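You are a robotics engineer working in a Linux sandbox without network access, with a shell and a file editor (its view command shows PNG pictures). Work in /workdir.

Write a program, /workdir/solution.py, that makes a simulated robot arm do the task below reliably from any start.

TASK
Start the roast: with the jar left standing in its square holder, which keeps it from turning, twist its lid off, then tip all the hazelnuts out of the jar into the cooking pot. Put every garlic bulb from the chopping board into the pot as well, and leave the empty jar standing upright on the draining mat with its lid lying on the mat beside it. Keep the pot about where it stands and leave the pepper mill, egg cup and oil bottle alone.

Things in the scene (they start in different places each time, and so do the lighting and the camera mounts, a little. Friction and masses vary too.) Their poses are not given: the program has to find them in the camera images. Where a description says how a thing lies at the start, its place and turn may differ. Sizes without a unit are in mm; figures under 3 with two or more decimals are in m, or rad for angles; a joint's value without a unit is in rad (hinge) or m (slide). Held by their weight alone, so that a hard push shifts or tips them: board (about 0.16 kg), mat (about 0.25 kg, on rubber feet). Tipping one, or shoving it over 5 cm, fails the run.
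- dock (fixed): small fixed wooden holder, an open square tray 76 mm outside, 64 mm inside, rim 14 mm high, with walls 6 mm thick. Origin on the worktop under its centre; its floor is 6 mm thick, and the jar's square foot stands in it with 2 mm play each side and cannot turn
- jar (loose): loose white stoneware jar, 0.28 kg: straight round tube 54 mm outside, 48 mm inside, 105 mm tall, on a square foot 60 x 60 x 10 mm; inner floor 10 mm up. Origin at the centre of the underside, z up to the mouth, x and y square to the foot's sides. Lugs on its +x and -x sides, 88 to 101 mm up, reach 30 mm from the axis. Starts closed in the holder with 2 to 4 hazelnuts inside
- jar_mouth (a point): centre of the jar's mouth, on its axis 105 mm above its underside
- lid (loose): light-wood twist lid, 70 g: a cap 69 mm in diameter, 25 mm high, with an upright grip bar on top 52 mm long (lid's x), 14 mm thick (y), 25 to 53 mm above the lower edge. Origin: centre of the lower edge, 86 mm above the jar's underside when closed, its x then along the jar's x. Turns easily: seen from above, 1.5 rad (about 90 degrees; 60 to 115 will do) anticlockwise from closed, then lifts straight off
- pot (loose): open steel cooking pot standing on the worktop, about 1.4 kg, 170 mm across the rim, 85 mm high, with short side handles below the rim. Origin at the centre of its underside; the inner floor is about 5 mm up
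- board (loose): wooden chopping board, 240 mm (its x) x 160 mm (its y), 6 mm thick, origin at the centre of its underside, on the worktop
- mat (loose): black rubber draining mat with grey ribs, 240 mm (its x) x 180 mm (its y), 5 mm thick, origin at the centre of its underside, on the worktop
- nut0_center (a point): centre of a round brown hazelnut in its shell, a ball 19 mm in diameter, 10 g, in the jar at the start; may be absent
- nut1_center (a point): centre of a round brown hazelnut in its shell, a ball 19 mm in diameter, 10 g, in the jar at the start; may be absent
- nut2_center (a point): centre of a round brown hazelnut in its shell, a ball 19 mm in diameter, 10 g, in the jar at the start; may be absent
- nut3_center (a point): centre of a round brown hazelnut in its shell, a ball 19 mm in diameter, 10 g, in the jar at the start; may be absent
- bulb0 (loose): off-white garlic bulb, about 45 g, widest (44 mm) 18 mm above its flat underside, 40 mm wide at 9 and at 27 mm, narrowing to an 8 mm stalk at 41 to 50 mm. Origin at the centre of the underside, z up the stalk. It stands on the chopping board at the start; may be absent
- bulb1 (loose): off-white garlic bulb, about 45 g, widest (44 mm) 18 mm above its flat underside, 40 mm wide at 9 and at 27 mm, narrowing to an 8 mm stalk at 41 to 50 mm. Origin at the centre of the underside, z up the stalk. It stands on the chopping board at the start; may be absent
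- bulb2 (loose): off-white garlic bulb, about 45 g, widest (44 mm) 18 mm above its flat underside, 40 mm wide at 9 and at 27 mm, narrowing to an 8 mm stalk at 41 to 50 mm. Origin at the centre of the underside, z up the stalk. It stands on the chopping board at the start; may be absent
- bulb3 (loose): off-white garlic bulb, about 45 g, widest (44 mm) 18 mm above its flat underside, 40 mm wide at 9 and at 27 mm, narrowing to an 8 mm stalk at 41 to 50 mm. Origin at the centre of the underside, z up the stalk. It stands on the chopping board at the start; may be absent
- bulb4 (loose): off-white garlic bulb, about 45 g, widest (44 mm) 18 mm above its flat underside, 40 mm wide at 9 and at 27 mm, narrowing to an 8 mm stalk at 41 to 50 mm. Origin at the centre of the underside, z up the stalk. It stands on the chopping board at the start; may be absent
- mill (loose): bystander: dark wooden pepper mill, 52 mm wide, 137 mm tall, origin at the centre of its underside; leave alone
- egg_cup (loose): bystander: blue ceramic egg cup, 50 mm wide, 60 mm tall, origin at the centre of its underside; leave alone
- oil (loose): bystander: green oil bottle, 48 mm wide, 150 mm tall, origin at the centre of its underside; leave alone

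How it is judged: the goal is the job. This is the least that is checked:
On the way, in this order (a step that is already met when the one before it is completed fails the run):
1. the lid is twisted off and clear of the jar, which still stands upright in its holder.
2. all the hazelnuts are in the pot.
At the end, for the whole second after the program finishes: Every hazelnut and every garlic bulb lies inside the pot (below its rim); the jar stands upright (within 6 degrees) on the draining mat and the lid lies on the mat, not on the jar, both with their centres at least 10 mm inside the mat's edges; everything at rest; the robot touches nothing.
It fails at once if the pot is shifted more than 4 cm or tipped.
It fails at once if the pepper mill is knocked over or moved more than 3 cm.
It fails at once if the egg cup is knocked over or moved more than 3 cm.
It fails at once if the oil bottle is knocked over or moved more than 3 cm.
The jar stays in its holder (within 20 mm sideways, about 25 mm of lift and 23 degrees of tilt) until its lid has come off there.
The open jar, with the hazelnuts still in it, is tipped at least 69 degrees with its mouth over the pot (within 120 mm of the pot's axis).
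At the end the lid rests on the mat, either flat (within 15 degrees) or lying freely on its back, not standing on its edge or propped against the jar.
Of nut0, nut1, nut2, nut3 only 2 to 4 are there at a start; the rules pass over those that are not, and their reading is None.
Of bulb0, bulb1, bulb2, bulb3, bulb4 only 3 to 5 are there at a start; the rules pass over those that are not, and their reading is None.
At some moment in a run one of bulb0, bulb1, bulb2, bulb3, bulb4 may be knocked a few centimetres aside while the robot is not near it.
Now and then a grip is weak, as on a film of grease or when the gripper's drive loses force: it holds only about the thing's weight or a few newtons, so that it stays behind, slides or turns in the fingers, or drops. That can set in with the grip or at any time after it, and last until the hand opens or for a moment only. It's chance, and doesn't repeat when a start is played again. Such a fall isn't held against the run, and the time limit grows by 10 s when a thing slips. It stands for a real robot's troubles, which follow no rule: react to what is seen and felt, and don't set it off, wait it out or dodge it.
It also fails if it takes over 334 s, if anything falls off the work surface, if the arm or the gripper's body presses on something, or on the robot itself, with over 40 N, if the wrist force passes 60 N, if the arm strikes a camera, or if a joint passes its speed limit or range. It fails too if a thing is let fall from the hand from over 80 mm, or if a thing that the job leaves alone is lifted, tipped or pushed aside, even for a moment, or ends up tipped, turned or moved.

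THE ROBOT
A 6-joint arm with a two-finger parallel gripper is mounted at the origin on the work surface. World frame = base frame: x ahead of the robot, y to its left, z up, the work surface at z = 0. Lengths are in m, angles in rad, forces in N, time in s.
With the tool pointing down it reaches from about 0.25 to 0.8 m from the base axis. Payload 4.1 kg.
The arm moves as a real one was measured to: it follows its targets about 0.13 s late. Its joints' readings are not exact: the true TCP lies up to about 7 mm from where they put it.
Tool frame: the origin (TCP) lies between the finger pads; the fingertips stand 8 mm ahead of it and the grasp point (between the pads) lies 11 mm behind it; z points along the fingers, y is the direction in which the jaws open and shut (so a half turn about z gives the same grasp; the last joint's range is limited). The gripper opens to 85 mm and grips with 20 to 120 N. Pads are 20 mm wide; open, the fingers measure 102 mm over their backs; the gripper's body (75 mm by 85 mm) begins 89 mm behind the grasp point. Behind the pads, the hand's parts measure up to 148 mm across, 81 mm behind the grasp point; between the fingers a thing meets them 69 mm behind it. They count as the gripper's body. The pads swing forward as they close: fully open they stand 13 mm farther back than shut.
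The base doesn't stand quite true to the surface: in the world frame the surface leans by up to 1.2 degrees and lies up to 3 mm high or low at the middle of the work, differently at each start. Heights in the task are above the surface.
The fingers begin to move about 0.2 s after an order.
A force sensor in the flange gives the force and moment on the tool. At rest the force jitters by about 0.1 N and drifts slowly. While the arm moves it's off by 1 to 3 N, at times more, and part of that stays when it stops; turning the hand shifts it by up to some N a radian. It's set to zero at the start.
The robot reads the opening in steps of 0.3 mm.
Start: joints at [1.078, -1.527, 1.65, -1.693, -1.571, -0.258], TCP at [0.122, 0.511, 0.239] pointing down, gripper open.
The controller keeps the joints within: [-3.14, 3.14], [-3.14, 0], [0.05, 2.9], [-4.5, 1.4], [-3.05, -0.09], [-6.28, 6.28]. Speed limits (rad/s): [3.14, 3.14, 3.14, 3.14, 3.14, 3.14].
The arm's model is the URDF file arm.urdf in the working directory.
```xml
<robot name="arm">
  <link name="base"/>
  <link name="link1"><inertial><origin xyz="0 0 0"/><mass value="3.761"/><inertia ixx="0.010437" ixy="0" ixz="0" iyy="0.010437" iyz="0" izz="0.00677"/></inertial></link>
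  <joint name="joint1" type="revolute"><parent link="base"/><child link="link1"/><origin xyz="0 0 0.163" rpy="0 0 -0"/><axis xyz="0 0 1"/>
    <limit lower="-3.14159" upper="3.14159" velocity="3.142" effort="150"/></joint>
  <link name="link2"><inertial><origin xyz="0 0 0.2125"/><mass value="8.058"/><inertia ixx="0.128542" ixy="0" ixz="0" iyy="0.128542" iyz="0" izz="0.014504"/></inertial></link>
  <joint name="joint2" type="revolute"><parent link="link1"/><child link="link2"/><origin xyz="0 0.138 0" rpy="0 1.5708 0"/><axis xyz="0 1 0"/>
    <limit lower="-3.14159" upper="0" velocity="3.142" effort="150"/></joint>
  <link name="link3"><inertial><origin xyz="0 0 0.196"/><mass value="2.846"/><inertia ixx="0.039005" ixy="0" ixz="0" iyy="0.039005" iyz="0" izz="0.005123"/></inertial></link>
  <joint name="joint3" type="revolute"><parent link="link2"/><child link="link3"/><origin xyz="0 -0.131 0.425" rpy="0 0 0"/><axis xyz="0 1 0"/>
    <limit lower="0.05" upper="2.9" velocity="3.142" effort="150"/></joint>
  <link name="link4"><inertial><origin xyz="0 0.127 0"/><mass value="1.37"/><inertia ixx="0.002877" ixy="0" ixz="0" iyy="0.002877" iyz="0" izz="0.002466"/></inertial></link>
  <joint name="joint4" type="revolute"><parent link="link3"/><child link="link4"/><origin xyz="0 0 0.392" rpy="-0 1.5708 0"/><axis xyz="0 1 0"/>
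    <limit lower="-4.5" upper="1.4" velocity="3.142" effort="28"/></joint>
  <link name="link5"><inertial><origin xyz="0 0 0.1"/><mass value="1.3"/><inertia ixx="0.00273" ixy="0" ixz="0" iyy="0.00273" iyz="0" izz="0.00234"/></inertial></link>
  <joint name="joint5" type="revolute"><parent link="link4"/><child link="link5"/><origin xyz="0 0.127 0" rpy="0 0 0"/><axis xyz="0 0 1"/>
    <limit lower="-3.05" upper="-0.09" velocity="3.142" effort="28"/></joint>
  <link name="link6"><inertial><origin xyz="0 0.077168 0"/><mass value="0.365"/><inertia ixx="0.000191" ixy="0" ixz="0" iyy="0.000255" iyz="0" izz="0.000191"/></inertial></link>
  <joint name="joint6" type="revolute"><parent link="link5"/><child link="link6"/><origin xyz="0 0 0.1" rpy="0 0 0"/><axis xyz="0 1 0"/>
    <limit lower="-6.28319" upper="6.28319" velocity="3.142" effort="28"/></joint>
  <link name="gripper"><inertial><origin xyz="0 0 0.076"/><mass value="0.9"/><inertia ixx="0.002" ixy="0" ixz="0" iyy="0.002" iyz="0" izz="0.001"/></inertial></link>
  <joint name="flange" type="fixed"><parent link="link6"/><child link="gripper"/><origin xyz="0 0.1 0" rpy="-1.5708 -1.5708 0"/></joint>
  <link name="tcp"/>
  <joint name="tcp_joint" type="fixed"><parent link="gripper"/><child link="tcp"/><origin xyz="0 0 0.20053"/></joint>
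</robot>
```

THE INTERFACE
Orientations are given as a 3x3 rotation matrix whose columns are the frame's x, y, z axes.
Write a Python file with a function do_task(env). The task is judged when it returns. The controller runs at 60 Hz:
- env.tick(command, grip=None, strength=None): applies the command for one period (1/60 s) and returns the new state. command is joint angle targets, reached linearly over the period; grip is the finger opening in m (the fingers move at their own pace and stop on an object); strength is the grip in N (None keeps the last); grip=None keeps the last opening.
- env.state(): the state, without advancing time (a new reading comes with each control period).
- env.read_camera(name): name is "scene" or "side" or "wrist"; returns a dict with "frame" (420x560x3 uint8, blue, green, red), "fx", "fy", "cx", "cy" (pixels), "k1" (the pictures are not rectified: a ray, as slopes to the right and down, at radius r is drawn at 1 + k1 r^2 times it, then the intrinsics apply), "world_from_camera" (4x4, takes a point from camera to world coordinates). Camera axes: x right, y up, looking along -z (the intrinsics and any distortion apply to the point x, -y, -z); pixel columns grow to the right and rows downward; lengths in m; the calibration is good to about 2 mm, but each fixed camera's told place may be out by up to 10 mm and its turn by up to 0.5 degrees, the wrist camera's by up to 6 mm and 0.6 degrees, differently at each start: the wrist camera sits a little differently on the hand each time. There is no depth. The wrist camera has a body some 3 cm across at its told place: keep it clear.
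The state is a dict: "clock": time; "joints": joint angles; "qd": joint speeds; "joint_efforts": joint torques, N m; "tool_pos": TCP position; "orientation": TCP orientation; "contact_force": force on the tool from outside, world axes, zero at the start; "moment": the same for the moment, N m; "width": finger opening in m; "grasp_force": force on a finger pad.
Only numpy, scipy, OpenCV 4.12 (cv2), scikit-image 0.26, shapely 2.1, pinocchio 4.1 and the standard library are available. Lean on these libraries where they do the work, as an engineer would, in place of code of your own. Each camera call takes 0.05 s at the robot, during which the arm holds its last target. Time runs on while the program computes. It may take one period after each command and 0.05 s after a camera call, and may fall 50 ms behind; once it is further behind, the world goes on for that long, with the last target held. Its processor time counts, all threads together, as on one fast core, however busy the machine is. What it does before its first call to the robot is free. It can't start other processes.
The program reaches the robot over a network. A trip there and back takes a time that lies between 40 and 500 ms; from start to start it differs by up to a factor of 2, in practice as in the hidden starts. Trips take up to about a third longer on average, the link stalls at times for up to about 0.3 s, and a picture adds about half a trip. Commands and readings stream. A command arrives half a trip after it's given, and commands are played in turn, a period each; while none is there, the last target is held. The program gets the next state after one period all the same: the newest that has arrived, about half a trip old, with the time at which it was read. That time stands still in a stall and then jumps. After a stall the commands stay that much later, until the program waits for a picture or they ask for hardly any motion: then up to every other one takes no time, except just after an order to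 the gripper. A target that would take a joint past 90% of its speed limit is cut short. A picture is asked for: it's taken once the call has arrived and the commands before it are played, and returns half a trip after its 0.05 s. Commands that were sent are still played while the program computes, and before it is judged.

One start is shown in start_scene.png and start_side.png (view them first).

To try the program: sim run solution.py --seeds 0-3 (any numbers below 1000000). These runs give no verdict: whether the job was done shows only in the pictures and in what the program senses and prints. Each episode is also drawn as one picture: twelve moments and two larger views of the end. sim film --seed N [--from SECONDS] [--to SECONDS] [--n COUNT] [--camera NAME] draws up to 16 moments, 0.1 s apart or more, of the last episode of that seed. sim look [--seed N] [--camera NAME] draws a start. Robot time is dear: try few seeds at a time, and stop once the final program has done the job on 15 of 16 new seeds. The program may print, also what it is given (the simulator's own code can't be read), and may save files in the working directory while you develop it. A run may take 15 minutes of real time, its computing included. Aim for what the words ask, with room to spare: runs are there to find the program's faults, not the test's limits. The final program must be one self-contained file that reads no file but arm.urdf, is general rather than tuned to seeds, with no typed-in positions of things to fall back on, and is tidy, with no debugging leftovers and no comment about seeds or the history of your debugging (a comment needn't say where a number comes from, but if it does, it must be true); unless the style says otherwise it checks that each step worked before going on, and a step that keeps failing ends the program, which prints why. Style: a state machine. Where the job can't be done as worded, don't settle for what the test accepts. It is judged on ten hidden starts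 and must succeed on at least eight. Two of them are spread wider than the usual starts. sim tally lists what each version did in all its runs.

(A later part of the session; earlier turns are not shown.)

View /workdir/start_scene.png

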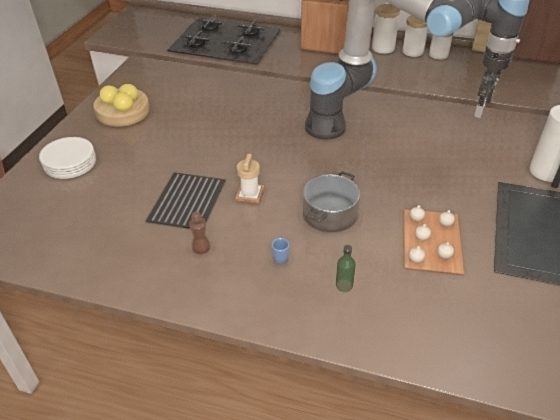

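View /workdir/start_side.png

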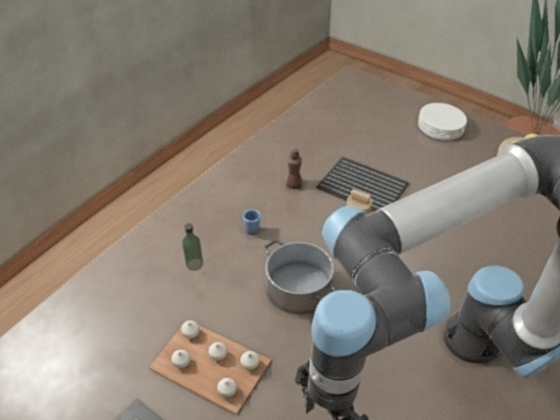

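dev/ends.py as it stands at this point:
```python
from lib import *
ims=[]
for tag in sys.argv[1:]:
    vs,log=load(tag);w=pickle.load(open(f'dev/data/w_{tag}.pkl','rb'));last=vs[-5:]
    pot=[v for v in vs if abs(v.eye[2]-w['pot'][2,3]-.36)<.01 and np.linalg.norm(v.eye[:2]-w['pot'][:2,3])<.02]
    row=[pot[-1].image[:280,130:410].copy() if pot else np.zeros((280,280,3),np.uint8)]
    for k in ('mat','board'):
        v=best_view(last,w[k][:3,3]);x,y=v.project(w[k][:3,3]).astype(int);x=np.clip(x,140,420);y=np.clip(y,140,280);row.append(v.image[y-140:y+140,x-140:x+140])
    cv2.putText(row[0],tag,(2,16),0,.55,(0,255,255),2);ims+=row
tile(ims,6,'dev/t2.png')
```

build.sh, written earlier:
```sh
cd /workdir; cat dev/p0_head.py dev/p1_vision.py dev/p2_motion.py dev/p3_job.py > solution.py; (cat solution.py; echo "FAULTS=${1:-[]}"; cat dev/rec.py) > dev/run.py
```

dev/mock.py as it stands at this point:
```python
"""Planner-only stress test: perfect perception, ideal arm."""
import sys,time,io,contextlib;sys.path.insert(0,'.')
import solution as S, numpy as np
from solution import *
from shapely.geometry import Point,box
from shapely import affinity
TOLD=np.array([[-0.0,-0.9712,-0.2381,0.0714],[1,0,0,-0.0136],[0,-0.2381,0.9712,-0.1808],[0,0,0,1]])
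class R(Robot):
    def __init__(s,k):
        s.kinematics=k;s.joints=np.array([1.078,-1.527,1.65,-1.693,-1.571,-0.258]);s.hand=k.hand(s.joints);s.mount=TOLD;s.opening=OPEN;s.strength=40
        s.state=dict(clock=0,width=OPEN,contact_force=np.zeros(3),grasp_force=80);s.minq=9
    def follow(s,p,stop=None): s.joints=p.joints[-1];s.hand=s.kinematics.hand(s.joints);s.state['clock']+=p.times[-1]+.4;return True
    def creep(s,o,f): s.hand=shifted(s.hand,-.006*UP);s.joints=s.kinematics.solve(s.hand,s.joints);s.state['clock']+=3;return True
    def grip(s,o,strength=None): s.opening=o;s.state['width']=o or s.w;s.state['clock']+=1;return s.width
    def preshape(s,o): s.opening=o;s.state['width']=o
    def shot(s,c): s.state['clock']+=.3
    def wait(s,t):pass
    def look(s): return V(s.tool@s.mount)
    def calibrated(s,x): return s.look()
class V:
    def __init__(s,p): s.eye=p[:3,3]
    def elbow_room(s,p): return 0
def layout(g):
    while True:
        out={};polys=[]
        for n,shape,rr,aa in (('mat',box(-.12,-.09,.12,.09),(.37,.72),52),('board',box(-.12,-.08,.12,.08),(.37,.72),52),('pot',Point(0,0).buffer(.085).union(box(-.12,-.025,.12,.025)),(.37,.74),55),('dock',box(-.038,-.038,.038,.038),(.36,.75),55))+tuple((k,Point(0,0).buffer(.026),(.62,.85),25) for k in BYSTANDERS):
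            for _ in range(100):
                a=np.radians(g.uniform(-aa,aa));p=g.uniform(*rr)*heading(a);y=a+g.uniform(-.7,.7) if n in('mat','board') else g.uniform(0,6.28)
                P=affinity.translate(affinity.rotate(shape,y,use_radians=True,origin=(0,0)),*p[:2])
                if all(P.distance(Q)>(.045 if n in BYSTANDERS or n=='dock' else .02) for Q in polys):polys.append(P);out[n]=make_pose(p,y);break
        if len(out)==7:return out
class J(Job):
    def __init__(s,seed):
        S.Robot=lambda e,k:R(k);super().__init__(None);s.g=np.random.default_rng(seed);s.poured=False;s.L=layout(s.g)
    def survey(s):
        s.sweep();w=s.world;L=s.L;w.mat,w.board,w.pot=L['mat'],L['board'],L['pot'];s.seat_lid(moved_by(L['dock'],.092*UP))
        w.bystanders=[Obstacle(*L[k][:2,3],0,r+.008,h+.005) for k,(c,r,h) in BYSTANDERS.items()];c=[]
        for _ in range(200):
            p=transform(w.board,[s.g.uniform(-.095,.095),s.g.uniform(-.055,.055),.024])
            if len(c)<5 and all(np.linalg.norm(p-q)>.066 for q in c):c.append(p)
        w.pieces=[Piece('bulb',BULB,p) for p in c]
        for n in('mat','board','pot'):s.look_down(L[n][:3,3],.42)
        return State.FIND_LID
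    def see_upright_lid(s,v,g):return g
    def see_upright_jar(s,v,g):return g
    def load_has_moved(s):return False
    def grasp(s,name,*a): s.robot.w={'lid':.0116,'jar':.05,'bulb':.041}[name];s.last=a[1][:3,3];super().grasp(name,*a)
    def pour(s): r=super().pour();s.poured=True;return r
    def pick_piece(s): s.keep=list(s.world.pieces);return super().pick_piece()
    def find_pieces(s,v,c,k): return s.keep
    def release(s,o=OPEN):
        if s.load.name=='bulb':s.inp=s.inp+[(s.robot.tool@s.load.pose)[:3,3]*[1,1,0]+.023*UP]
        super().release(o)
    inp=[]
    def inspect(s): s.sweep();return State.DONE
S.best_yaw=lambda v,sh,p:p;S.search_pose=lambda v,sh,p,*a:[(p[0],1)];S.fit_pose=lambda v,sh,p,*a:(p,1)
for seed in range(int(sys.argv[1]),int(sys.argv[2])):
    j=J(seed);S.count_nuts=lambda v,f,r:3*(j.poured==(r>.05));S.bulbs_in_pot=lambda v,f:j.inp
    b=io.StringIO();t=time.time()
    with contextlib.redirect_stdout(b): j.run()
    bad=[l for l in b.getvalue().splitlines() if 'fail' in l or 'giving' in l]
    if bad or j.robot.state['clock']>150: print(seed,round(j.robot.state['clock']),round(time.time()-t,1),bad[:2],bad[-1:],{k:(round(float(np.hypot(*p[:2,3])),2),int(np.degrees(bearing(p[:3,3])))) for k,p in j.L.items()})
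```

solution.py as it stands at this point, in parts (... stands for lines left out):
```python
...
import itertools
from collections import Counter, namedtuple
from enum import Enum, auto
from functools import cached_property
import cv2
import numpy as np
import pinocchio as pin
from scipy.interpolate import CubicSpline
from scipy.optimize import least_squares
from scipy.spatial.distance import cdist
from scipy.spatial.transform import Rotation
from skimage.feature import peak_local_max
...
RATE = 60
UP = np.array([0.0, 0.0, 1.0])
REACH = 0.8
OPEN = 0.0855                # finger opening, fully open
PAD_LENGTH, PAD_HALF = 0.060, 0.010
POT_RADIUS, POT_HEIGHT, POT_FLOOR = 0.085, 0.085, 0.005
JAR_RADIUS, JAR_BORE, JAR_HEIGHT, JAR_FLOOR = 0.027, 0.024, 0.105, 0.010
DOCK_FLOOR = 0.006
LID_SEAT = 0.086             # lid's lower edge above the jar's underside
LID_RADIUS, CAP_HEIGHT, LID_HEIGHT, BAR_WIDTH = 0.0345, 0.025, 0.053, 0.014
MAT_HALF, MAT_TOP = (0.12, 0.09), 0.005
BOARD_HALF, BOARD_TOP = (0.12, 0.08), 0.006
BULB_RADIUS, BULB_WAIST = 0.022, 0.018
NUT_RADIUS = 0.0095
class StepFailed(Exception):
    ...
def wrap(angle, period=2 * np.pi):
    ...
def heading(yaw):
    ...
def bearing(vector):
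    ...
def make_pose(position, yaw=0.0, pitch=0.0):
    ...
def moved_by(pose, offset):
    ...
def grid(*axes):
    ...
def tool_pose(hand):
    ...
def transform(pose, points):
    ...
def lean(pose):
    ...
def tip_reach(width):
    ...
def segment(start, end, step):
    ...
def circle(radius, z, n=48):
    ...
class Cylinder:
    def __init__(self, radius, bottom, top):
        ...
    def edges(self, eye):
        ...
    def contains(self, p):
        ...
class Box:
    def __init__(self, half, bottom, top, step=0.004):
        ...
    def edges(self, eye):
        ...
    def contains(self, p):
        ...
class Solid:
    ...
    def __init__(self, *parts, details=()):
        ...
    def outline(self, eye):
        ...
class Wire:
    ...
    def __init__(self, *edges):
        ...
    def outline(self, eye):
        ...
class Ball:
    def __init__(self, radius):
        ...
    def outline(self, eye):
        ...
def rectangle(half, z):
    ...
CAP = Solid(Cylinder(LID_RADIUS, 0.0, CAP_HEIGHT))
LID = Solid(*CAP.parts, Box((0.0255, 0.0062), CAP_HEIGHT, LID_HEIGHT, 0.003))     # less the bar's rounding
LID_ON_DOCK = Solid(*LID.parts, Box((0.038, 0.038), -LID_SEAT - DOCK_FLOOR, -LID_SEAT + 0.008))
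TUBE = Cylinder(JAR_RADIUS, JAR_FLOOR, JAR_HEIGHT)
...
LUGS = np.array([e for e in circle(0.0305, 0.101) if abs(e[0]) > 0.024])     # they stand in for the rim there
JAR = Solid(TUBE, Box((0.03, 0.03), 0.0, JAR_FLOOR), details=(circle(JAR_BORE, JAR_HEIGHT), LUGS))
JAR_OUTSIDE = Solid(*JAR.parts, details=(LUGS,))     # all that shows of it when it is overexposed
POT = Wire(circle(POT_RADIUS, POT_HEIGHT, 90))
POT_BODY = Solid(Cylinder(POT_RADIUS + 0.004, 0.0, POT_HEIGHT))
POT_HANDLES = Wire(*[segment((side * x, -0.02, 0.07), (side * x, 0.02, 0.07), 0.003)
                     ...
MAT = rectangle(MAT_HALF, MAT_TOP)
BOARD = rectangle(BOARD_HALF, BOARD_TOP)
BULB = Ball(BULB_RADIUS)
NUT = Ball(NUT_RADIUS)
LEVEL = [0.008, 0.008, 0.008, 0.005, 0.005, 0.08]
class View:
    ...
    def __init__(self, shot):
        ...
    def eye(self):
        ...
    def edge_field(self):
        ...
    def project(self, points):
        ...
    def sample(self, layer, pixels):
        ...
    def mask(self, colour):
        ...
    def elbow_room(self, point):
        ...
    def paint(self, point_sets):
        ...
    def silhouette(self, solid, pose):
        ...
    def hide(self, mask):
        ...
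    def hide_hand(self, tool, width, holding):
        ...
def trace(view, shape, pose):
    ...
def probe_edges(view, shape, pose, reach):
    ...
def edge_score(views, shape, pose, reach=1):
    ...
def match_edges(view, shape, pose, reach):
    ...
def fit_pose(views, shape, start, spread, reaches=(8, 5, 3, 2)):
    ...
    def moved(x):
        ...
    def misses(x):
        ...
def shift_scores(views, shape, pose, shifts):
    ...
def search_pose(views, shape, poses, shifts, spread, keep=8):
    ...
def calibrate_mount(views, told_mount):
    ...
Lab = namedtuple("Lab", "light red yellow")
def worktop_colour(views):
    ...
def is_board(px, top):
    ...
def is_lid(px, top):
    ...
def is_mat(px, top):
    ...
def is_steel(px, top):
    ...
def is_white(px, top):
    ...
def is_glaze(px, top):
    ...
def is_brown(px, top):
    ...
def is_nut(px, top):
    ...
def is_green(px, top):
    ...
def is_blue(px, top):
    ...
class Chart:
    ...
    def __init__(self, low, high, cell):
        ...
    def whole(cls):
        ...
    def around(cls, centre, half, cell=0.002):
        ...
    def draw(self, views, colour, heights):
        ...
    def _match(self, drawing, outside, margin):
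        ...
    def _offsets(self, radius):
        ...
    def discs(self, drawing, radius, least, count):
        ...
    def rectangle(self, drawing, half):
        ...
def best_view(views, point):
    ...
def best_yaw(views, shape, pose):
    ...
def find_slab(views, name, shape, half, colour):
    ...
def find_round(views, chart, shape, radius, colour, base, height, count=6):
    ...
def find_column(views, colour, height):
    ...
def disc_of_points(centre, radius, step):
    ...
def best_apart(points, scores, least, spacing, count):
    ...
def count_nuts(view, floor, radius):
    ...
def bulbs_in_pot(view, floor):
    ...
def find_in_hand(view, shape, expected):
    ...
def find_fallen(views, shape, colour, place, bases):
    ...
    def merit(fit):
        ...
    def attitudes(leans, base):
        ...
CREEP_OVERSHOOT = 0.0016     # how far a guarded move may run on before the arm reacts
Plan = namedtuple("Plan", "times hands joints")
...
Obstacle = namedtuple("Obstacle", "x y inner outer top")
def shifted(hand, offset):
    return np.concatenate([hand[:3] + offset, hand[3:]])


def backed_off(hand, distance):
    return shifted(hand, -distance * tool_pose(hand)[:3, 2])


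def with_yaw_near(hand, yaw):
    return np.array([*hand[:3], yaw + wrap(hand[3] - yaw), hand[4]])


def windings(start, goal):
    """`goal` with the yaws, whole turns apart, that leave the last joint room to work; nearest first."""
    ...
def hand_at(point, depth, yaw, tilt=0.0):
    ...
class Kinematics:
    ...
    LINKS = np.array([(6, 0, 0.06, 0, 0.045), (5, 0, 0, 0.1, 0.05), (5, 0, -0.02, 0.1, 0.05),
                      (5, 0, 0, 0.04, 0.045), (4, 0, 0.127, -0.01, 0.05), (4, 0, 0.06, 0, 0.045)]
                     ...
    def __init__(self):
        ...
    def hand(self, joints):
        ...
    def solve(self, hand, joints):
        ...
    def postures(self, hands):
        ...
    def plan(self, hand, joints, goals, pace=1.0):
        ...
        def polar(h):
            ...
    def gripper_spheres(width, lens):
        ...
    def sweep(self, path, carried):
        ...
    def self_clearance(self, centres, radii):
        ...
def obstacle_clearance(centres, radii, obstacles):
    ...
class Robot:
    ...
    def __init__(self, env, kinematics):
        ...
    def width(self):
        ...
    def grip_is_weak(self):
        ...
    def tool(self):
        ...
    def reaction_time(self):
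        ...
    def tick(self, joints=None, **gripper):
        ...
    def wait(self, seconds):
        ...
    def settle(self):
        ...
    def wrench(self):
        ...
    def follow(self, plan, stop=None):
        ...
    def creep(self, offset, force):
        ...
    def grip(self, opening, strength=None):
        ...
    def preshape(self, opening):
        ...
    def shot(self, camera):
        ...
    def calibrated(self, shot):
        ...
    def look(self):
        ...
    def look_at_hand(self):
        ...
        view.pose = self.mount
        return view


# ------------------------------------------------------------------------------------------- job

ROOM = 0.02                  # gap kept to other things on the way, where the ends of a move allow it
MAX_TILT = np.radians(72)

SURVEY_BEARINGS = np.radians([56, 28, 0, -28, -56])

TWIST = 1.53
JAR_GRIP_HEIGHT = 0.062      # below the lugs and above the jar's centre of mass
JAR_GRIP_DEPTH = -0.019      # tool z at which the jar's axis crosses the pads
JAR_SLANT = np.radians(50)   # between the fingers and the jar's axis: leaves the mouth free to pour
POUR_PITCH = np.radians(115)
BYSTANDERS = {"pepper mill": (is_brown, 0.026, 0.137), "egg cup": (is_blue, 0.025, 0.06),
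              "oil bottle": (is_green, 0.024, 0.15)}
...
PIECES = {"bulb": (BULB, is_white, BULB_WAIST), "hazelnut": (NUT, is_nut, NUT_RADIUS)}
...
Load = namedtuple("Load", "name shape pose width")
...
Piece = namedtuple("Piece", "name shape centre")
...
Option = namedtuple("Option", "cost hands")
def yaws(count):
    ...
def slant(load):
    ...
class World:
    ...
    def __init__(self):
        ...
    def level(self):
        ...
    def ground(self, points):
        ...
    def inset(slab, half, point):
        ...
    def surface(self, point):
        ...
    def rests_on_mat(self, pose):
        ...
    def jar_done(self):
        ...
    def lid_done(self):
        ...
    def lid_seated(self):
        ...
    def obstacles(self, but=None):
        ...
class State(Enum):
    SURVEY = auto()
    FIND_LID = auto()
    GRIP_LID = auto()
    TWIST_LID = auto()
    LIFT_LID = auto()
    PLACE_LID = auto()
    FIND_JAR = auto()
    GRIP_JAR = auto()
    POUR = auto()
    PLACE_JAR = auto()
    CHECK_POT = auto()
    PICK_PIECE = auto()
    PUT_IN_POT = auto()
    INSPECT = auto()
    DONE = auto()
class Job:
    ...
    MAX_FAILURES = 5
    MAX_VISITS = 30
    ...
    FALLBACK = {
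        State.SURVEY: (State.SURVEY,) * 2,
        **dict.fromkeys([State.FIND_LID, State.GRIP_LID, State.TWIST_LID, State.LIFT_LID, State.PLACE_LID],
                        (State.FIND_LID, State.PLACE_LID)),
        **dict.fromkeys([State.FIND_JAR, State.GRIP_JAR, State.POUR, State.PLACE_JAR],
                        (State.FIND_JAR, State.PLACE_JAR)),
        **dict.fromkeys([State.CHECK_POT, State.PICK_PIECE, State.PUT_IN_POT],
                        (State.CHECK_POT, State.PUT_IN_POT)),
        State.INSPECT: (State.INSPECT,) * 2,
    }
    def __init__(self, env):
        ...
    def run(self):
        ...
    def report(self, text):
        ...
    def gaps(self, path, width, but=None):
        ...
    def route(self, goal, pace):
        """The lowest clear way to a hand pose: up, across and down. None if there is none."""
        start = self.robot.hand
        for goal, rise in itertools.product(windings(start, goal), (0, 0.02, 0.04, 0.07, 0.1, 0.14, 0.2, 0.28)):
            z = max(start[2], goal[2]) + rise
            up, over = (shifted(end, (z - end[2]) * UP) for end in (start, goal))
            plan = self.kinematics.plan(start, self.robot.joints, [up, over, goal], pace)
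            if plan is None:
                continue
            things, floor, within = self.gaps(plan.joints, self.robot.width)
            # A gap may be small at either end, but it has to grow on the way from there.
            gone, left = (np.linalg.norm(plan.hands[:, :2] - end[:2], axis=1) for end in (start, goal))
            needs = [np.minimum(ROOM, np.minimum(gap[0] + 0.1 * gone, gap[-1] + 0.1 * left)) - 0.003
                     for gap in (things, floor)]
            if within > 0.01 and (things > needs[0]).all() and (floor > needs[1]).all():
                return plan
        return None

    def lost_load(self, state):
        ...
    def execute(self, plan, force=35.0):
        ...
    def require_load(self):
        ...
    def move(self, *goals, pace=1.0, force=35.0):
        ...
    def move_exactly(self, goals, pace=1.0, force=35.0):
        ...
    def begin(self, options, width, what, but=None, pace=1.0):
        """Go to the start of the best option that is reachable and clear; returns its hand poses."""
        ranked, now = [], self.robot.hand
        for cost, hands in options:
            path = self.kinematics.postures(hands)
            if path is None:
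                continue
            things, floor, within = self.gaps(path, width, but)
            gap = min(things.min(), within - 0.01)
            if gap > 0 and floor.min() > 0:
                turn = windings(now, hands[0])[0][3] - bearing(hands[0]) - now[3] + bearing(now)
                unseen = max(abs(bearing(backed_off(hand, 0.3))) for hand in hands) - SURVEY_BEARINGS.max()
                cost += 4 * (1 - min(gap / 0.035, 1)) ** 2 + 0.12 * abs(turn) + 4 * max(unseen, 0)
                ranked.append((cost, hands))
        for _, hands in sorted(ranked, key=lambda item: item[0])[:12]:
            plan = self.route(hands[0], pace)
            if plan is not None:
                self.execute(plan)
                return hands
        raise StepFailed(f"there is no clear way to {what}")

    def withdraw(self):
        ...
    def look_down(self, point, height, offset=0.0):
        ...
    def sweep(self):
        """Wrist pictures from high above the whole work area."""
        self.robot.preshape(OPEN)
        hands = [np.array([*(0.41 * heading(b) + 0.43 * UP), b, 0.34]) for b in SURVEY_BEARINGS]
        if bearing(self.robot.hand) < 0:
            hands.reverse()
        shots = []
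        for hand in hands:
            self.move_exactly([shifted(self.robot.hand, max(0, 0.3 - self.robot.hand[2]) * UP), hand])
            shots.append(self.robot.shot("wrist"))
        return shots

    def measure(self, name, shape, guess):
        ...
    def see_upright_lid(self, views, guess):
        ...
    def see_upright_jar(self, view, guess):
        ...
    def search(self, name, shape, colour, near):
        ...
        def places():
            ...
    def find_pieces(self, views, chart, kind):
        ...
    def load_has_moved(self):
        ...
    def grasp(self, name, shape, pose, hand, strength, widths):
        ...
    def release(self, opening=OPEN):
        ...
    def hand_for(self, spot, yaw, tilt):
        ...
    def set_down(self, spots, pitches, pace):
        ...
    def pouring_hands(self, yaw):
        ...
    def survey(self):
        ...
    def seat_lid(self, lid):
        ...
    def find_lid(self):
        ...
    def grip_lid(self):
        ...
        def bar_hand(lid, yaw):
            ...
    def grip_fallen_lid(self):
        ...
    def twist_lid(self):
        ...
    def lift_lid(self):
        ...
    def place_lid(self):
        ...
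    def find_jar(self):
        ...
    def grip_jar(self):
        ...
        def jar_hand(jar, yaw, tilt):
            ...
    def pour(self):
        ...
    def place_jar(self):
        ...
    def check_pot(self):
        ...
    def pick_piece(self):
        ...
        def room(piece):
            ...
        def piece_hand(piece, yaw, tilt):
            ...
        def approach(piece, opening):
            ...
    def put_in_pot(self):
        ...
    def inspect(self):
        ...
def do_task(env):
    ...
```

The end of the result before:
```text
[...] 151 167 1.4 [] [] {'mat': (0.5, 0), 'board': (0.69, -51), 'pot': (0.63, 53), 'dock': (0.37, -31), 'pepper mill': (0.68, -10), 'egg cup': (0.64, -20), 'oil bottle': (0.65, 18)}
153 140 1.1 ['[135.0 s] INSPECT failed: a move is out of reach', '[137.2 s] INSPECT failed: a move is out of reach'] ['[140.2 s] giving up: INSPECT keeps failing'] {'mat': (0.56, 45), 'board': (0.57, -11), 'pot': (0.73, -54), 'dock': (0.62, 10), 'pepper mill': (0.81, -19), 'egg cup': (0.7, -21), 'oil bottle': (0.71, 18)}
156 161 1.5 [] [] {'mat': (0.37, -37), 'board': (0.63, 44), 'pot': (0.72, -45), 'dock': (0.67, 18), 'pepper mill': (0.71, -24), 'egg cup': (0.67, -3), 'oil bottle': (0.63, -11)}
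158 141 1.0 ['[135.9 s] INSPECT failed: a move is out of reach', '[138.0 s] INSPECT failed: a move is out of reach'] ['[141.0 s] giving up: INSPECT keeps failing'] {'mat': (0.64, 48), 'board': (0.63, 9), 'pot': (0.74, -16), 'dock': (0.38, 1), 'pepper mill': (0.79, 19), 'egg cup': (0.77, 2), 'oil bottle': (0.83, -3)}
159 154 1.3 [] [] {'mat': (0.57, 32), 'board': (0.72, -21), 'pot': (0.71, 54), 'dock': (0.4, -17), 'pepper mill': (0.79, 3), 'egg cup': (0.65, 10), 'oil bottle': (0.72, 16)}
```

```bash
cd /workdir; python - <<'E'
s=open('dev/p3_job.py').read()
s=s.replace("""        for goal, rise in itertools.product(windings(start, goal), (0, 0.02, 0.04, 0.07, 0.1, 0.14, 0.2, 0.28)):
            z = max(start[2], goal[2]) + rise
            up, over = (shifted(end, (z - end[2]) * UP) for end in (start, goal))
            plan = self.kinematics.plan(start, self.robot.joints, [up, over, goal], pace)
""","""        rises = (0, 0.02, 0.04, 0.07, 0.1, 0.14, 0.2, 0.28)
        for detour, goal, rise in itertools.product((False, True), windings(start, goal), rises):
            z = max(start[2], goal[2]) + rise
            up, over = (shifted(end, (z - end[2]) * UP) for end in (start, goal))
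            across = [at_radius(up, EASY_RADIUS), at_radius(over, EASY_RADIUS)] * detour
            plan = self.kinematics.plan(start, self.robot.joints, [up, *across, over, goal], pace)
""")
s=s.replace("""            self.move_exactly([shifted(self.robot.hand, max(0, 0.3 - self.robot.hand[2]) * UP), hand])
""","""            now = self.robot.hand
            rise = [at_radius(shifted(now, (0.3 - now[2]) * UP), EASY_RADIUS)] * int(now[2] < 0.3)
            self.move_exactly(rise + [hand])
""")
s=s.replace("""                cost += 4 * (1 - min(gap / 0.035, 1)) ** 2 + 0.12 * abs(turn) + 4 * max(unseen, 0)
""","""                stretch = max(abs(joints[2] - 1.65) for joints in path) - 0.85      # of the elbow
                cost += 4 * (1 - min(gap / 0.035, 1)) ** 2 + 0.12 * abs(turn) + 4 * max(unseen, 0) + 3 * max(stretch, 0)
""")
s=s.replace("MAX_TILT =","EASY_RADIUS = 0.53           # from the base, where the hand can take any heading\nMAX_TILT =",1)
open('dev/p3_job.py','w').write(s)
s=open('dev/p2_motion.py').read()
s=s.replace("def with_yaw_near",'''def at_radius(hand, radius):
    return np.concatenate([radius * heading(bearing(hand))[:2], hand[2:]])


def with_yaw_near''')
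open('dev/p2_motion.py','w').write(s)
E
sed -i "s/j.robot.state\['clock'\]>150/j.robot.state['clock']>175/" dev/mock.py; sh dev/build.sh; for i in 0 1 2 3; do OMP_NUM_THREADS=1 python dev/mock.py $((i*100)) $((i*100+100)) > dev/m$i.txt 2>&1 & done; wait; cat dev/m?.txt; wc solution.py
```

```text
 1673  9219 79039 solution.py
```

```bash
cd /workdir; sh dev/build.sh; sim run dev/run.py --seeds 14-21 > dev/out.txt; grep -v -E "in the pot$|printed|drawn" dev/out.txt | cut -c1-190; python dev/ends.py $(grep -oP "tag \K\d+" dev/out.txt)
```

View /workdir/dev/t2.png

```text
seed 14: ran (150.65 s, 2.73 s of it while the program computed)
  peaks (forces smoothed over 0.04 s; joint_speed as a share of its limit): {'wrist_N': 15.73, 'joint_speed': 0.62}
    [ 42.1 s] 3 hazelnuts in the jar
    [ 71.8 s] 0 hazelnuts in the jar
    [149.2 s] done
    tag 831070 survey@0 find_lid@18 grip_lid@20 twist_lid@24 lift_lid@28 place_lid@29 find_lid@38 find_jar@39 grip_jar@42 pour@48 place_jar@61 find_jar@70 check_pot@72 pick_piece@74 put_in_p
seed 15: ran (143.95 s, 2.88 s of it while the program computed)
  peaks (forces smoothed over 0.04 s; joint_speed as a share of its limit): {'wrist_N': 15.01, 'joint_speed': 0.62}
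    [ 44.1 s] 2 hazelnuts in the jar
    [ 77.1 s] 0 hazelnuts in the jar
    [ 94.8 s] the bulb is not where it was last seen
    [142.4 s] done
    tag 783029 survey@0 find_lid@19 grip_lid@21 twist_lid@25 lift_lid@28 place_lid@30 find_lid@40 find_jar@41 grip_jar@44 pour@52 place_jar@64 find_jar@75 check_pot@77 pick_piece@80 put_in_p
seed 16: ran (143.97 s, 2.79 s of it while the program computed)
  peaks (forces smoothed over 0.04 s; joint_speed as a share of its limit): {'wrist_N': 20.73, 'joint_speed': 0.58}
    [ 23.3 s] GRIP_LID failed: the fingers hardly press on the lid
    [ 30.4 s] GRIP_LID failed: the fingers hardly press on the lid
    [ 54.1 s] 3 hazelnuts in the jar
    [ 58.7 s] GRIP_JAR failed: the fingers hardly press on the jar
    [ 62.4 s] 3 hazelnuts in the jar
    [ 90.1 s] 0 hazelnuts in the jar
    [142.5 s] done
    tag 905554 survey@0 find_lid@18 grip_lid@19 find_lid@25 grip_lid@27 find_lid@32 grip_lid@34 twist_lid@37 lift_lid@41 place_lid@42 find_lid@51 find_jar@52 grip_jar@54 find_jar@60 grip_jar
seed 17: ran (129.34 s, 2.62 s of it while the program computed)
  peaks (forces smoothed over 0.04 s; joint_speed as a share of its limit): {'wrist_N': 21.32, 'joint_speed': 0.6}
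    [ 38.4 s] 2 hazelnuts in the jar
    [ 66.2 s] 0 hazelnuts in the jar
    [127.9 s] done
    tag 681227 survey@0 find_lid@16 grip_lid@18 twist_lid@22 lift_lid@25 place_lid@26 find_lid@35 find_jar@36 grip_jar@38 pour@44 place_jar@56 find_jar@64 check_pot@66 pick_piece@68 put_in_p
seed 18: stopped at 77.38 s: the force at the wrist passed 60 N (77.38 s, 2.37 s of it while the program computed)
  peaks (forces smoothed over 0.04 s; joint_speed as a share of its limit): {'wrist_N': 66.94, 'joint_speed': 0.62}
    [ 39.2 s] 4 hazelnuts in the jar
    [ 71.3 s] 0 hazelnuts in the jar
    tag 792507 survey@0 find_lid@17 grip_lid@20 twist_lid@24 lift_lid@27 place_lid@28 find_lid@36 find_jar@37 grip_jar@39 pour@46 place_jar@61 find_jar@69 check_pot@71 pick_piece@74
seed 19: ran (146.39 s, 3.06 s of it while the program computed)
  peaks (forces smoothed over 0.04 s; joint_speed as a share of its limit): {'wrist_N': 21.94, 'joint_speed': 0.6}
    [ 40.6 s] 2 hazelnuts in the jar
    [ 70.3 s] 0 hazelnuts in the jar
    [ 74.7 s] the bulb is not where it was last seen
    [ 76.5 s] the bulb is not where it was last seen
    [144.9 s] done
    tag 782336 survey@0 find_lid@18 grip_lid@21 twist_lid@25 lift_lid@28 place_lid@29 find_lid@37 find_jar@39 grip_jar@41 pour@46 place_jar@59 find_jar@68 check_pot@70 pick_piece@72 pick_pie
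seed 20: ran (140.64 s, 2.88 s of it while the program computed)
  peaks (forces smoothed over 0.04 s; joint_speed as a share of its limit): {'wrist_N': 23.26, 'joint_speed': 0.58}
    [ 43.9 s] 3 hazelnuts in the jar
    [ 49.2 s] GRIP_JAR failed: the hand met something in its way
    [ 61.5 s] 3 hazelnuts in the jar
    [ 89.8 s] 0 hazelnuts in the jar
    [139.2 s] done
    tag 901083 survey@0 find_lid@18 grip_lid@20 twist_lid@24 lift_lid@27 place_lid@28 find_lid@39 find_jar@40 grip_jar@44 place_jar@49 find_jar@59 grip_jar@62 pour@67 place_jar@80 find_jar@8
seed 21: ran (141.45 s, 2.93 s of it while the program computed)
  peaks (forces smoothed over 0.04 s; joint_speed as a share of its limit): {'wrist_N': 18.74, 'joint_speed': 0.5}
    [ 23.7 s] GRIP_LID failed: the fingers hardly press on the lid
    [ 48.0 s] 3 hazelnuts in the jar
    [ 78.2 s] 0 hazelnuts in the jar
    [140.0 s] done
    tag 701500 survey@0 find_lid@18 grip_lid@19 find_lid@25 grip_lid@27 twist_lid@31 lift_lid@34 place_lid@35 find_lid@44 find_jar@46 grip_jar@48 pour@54 place_jar@66 find_jar@76 check_pot@7
8 run
```

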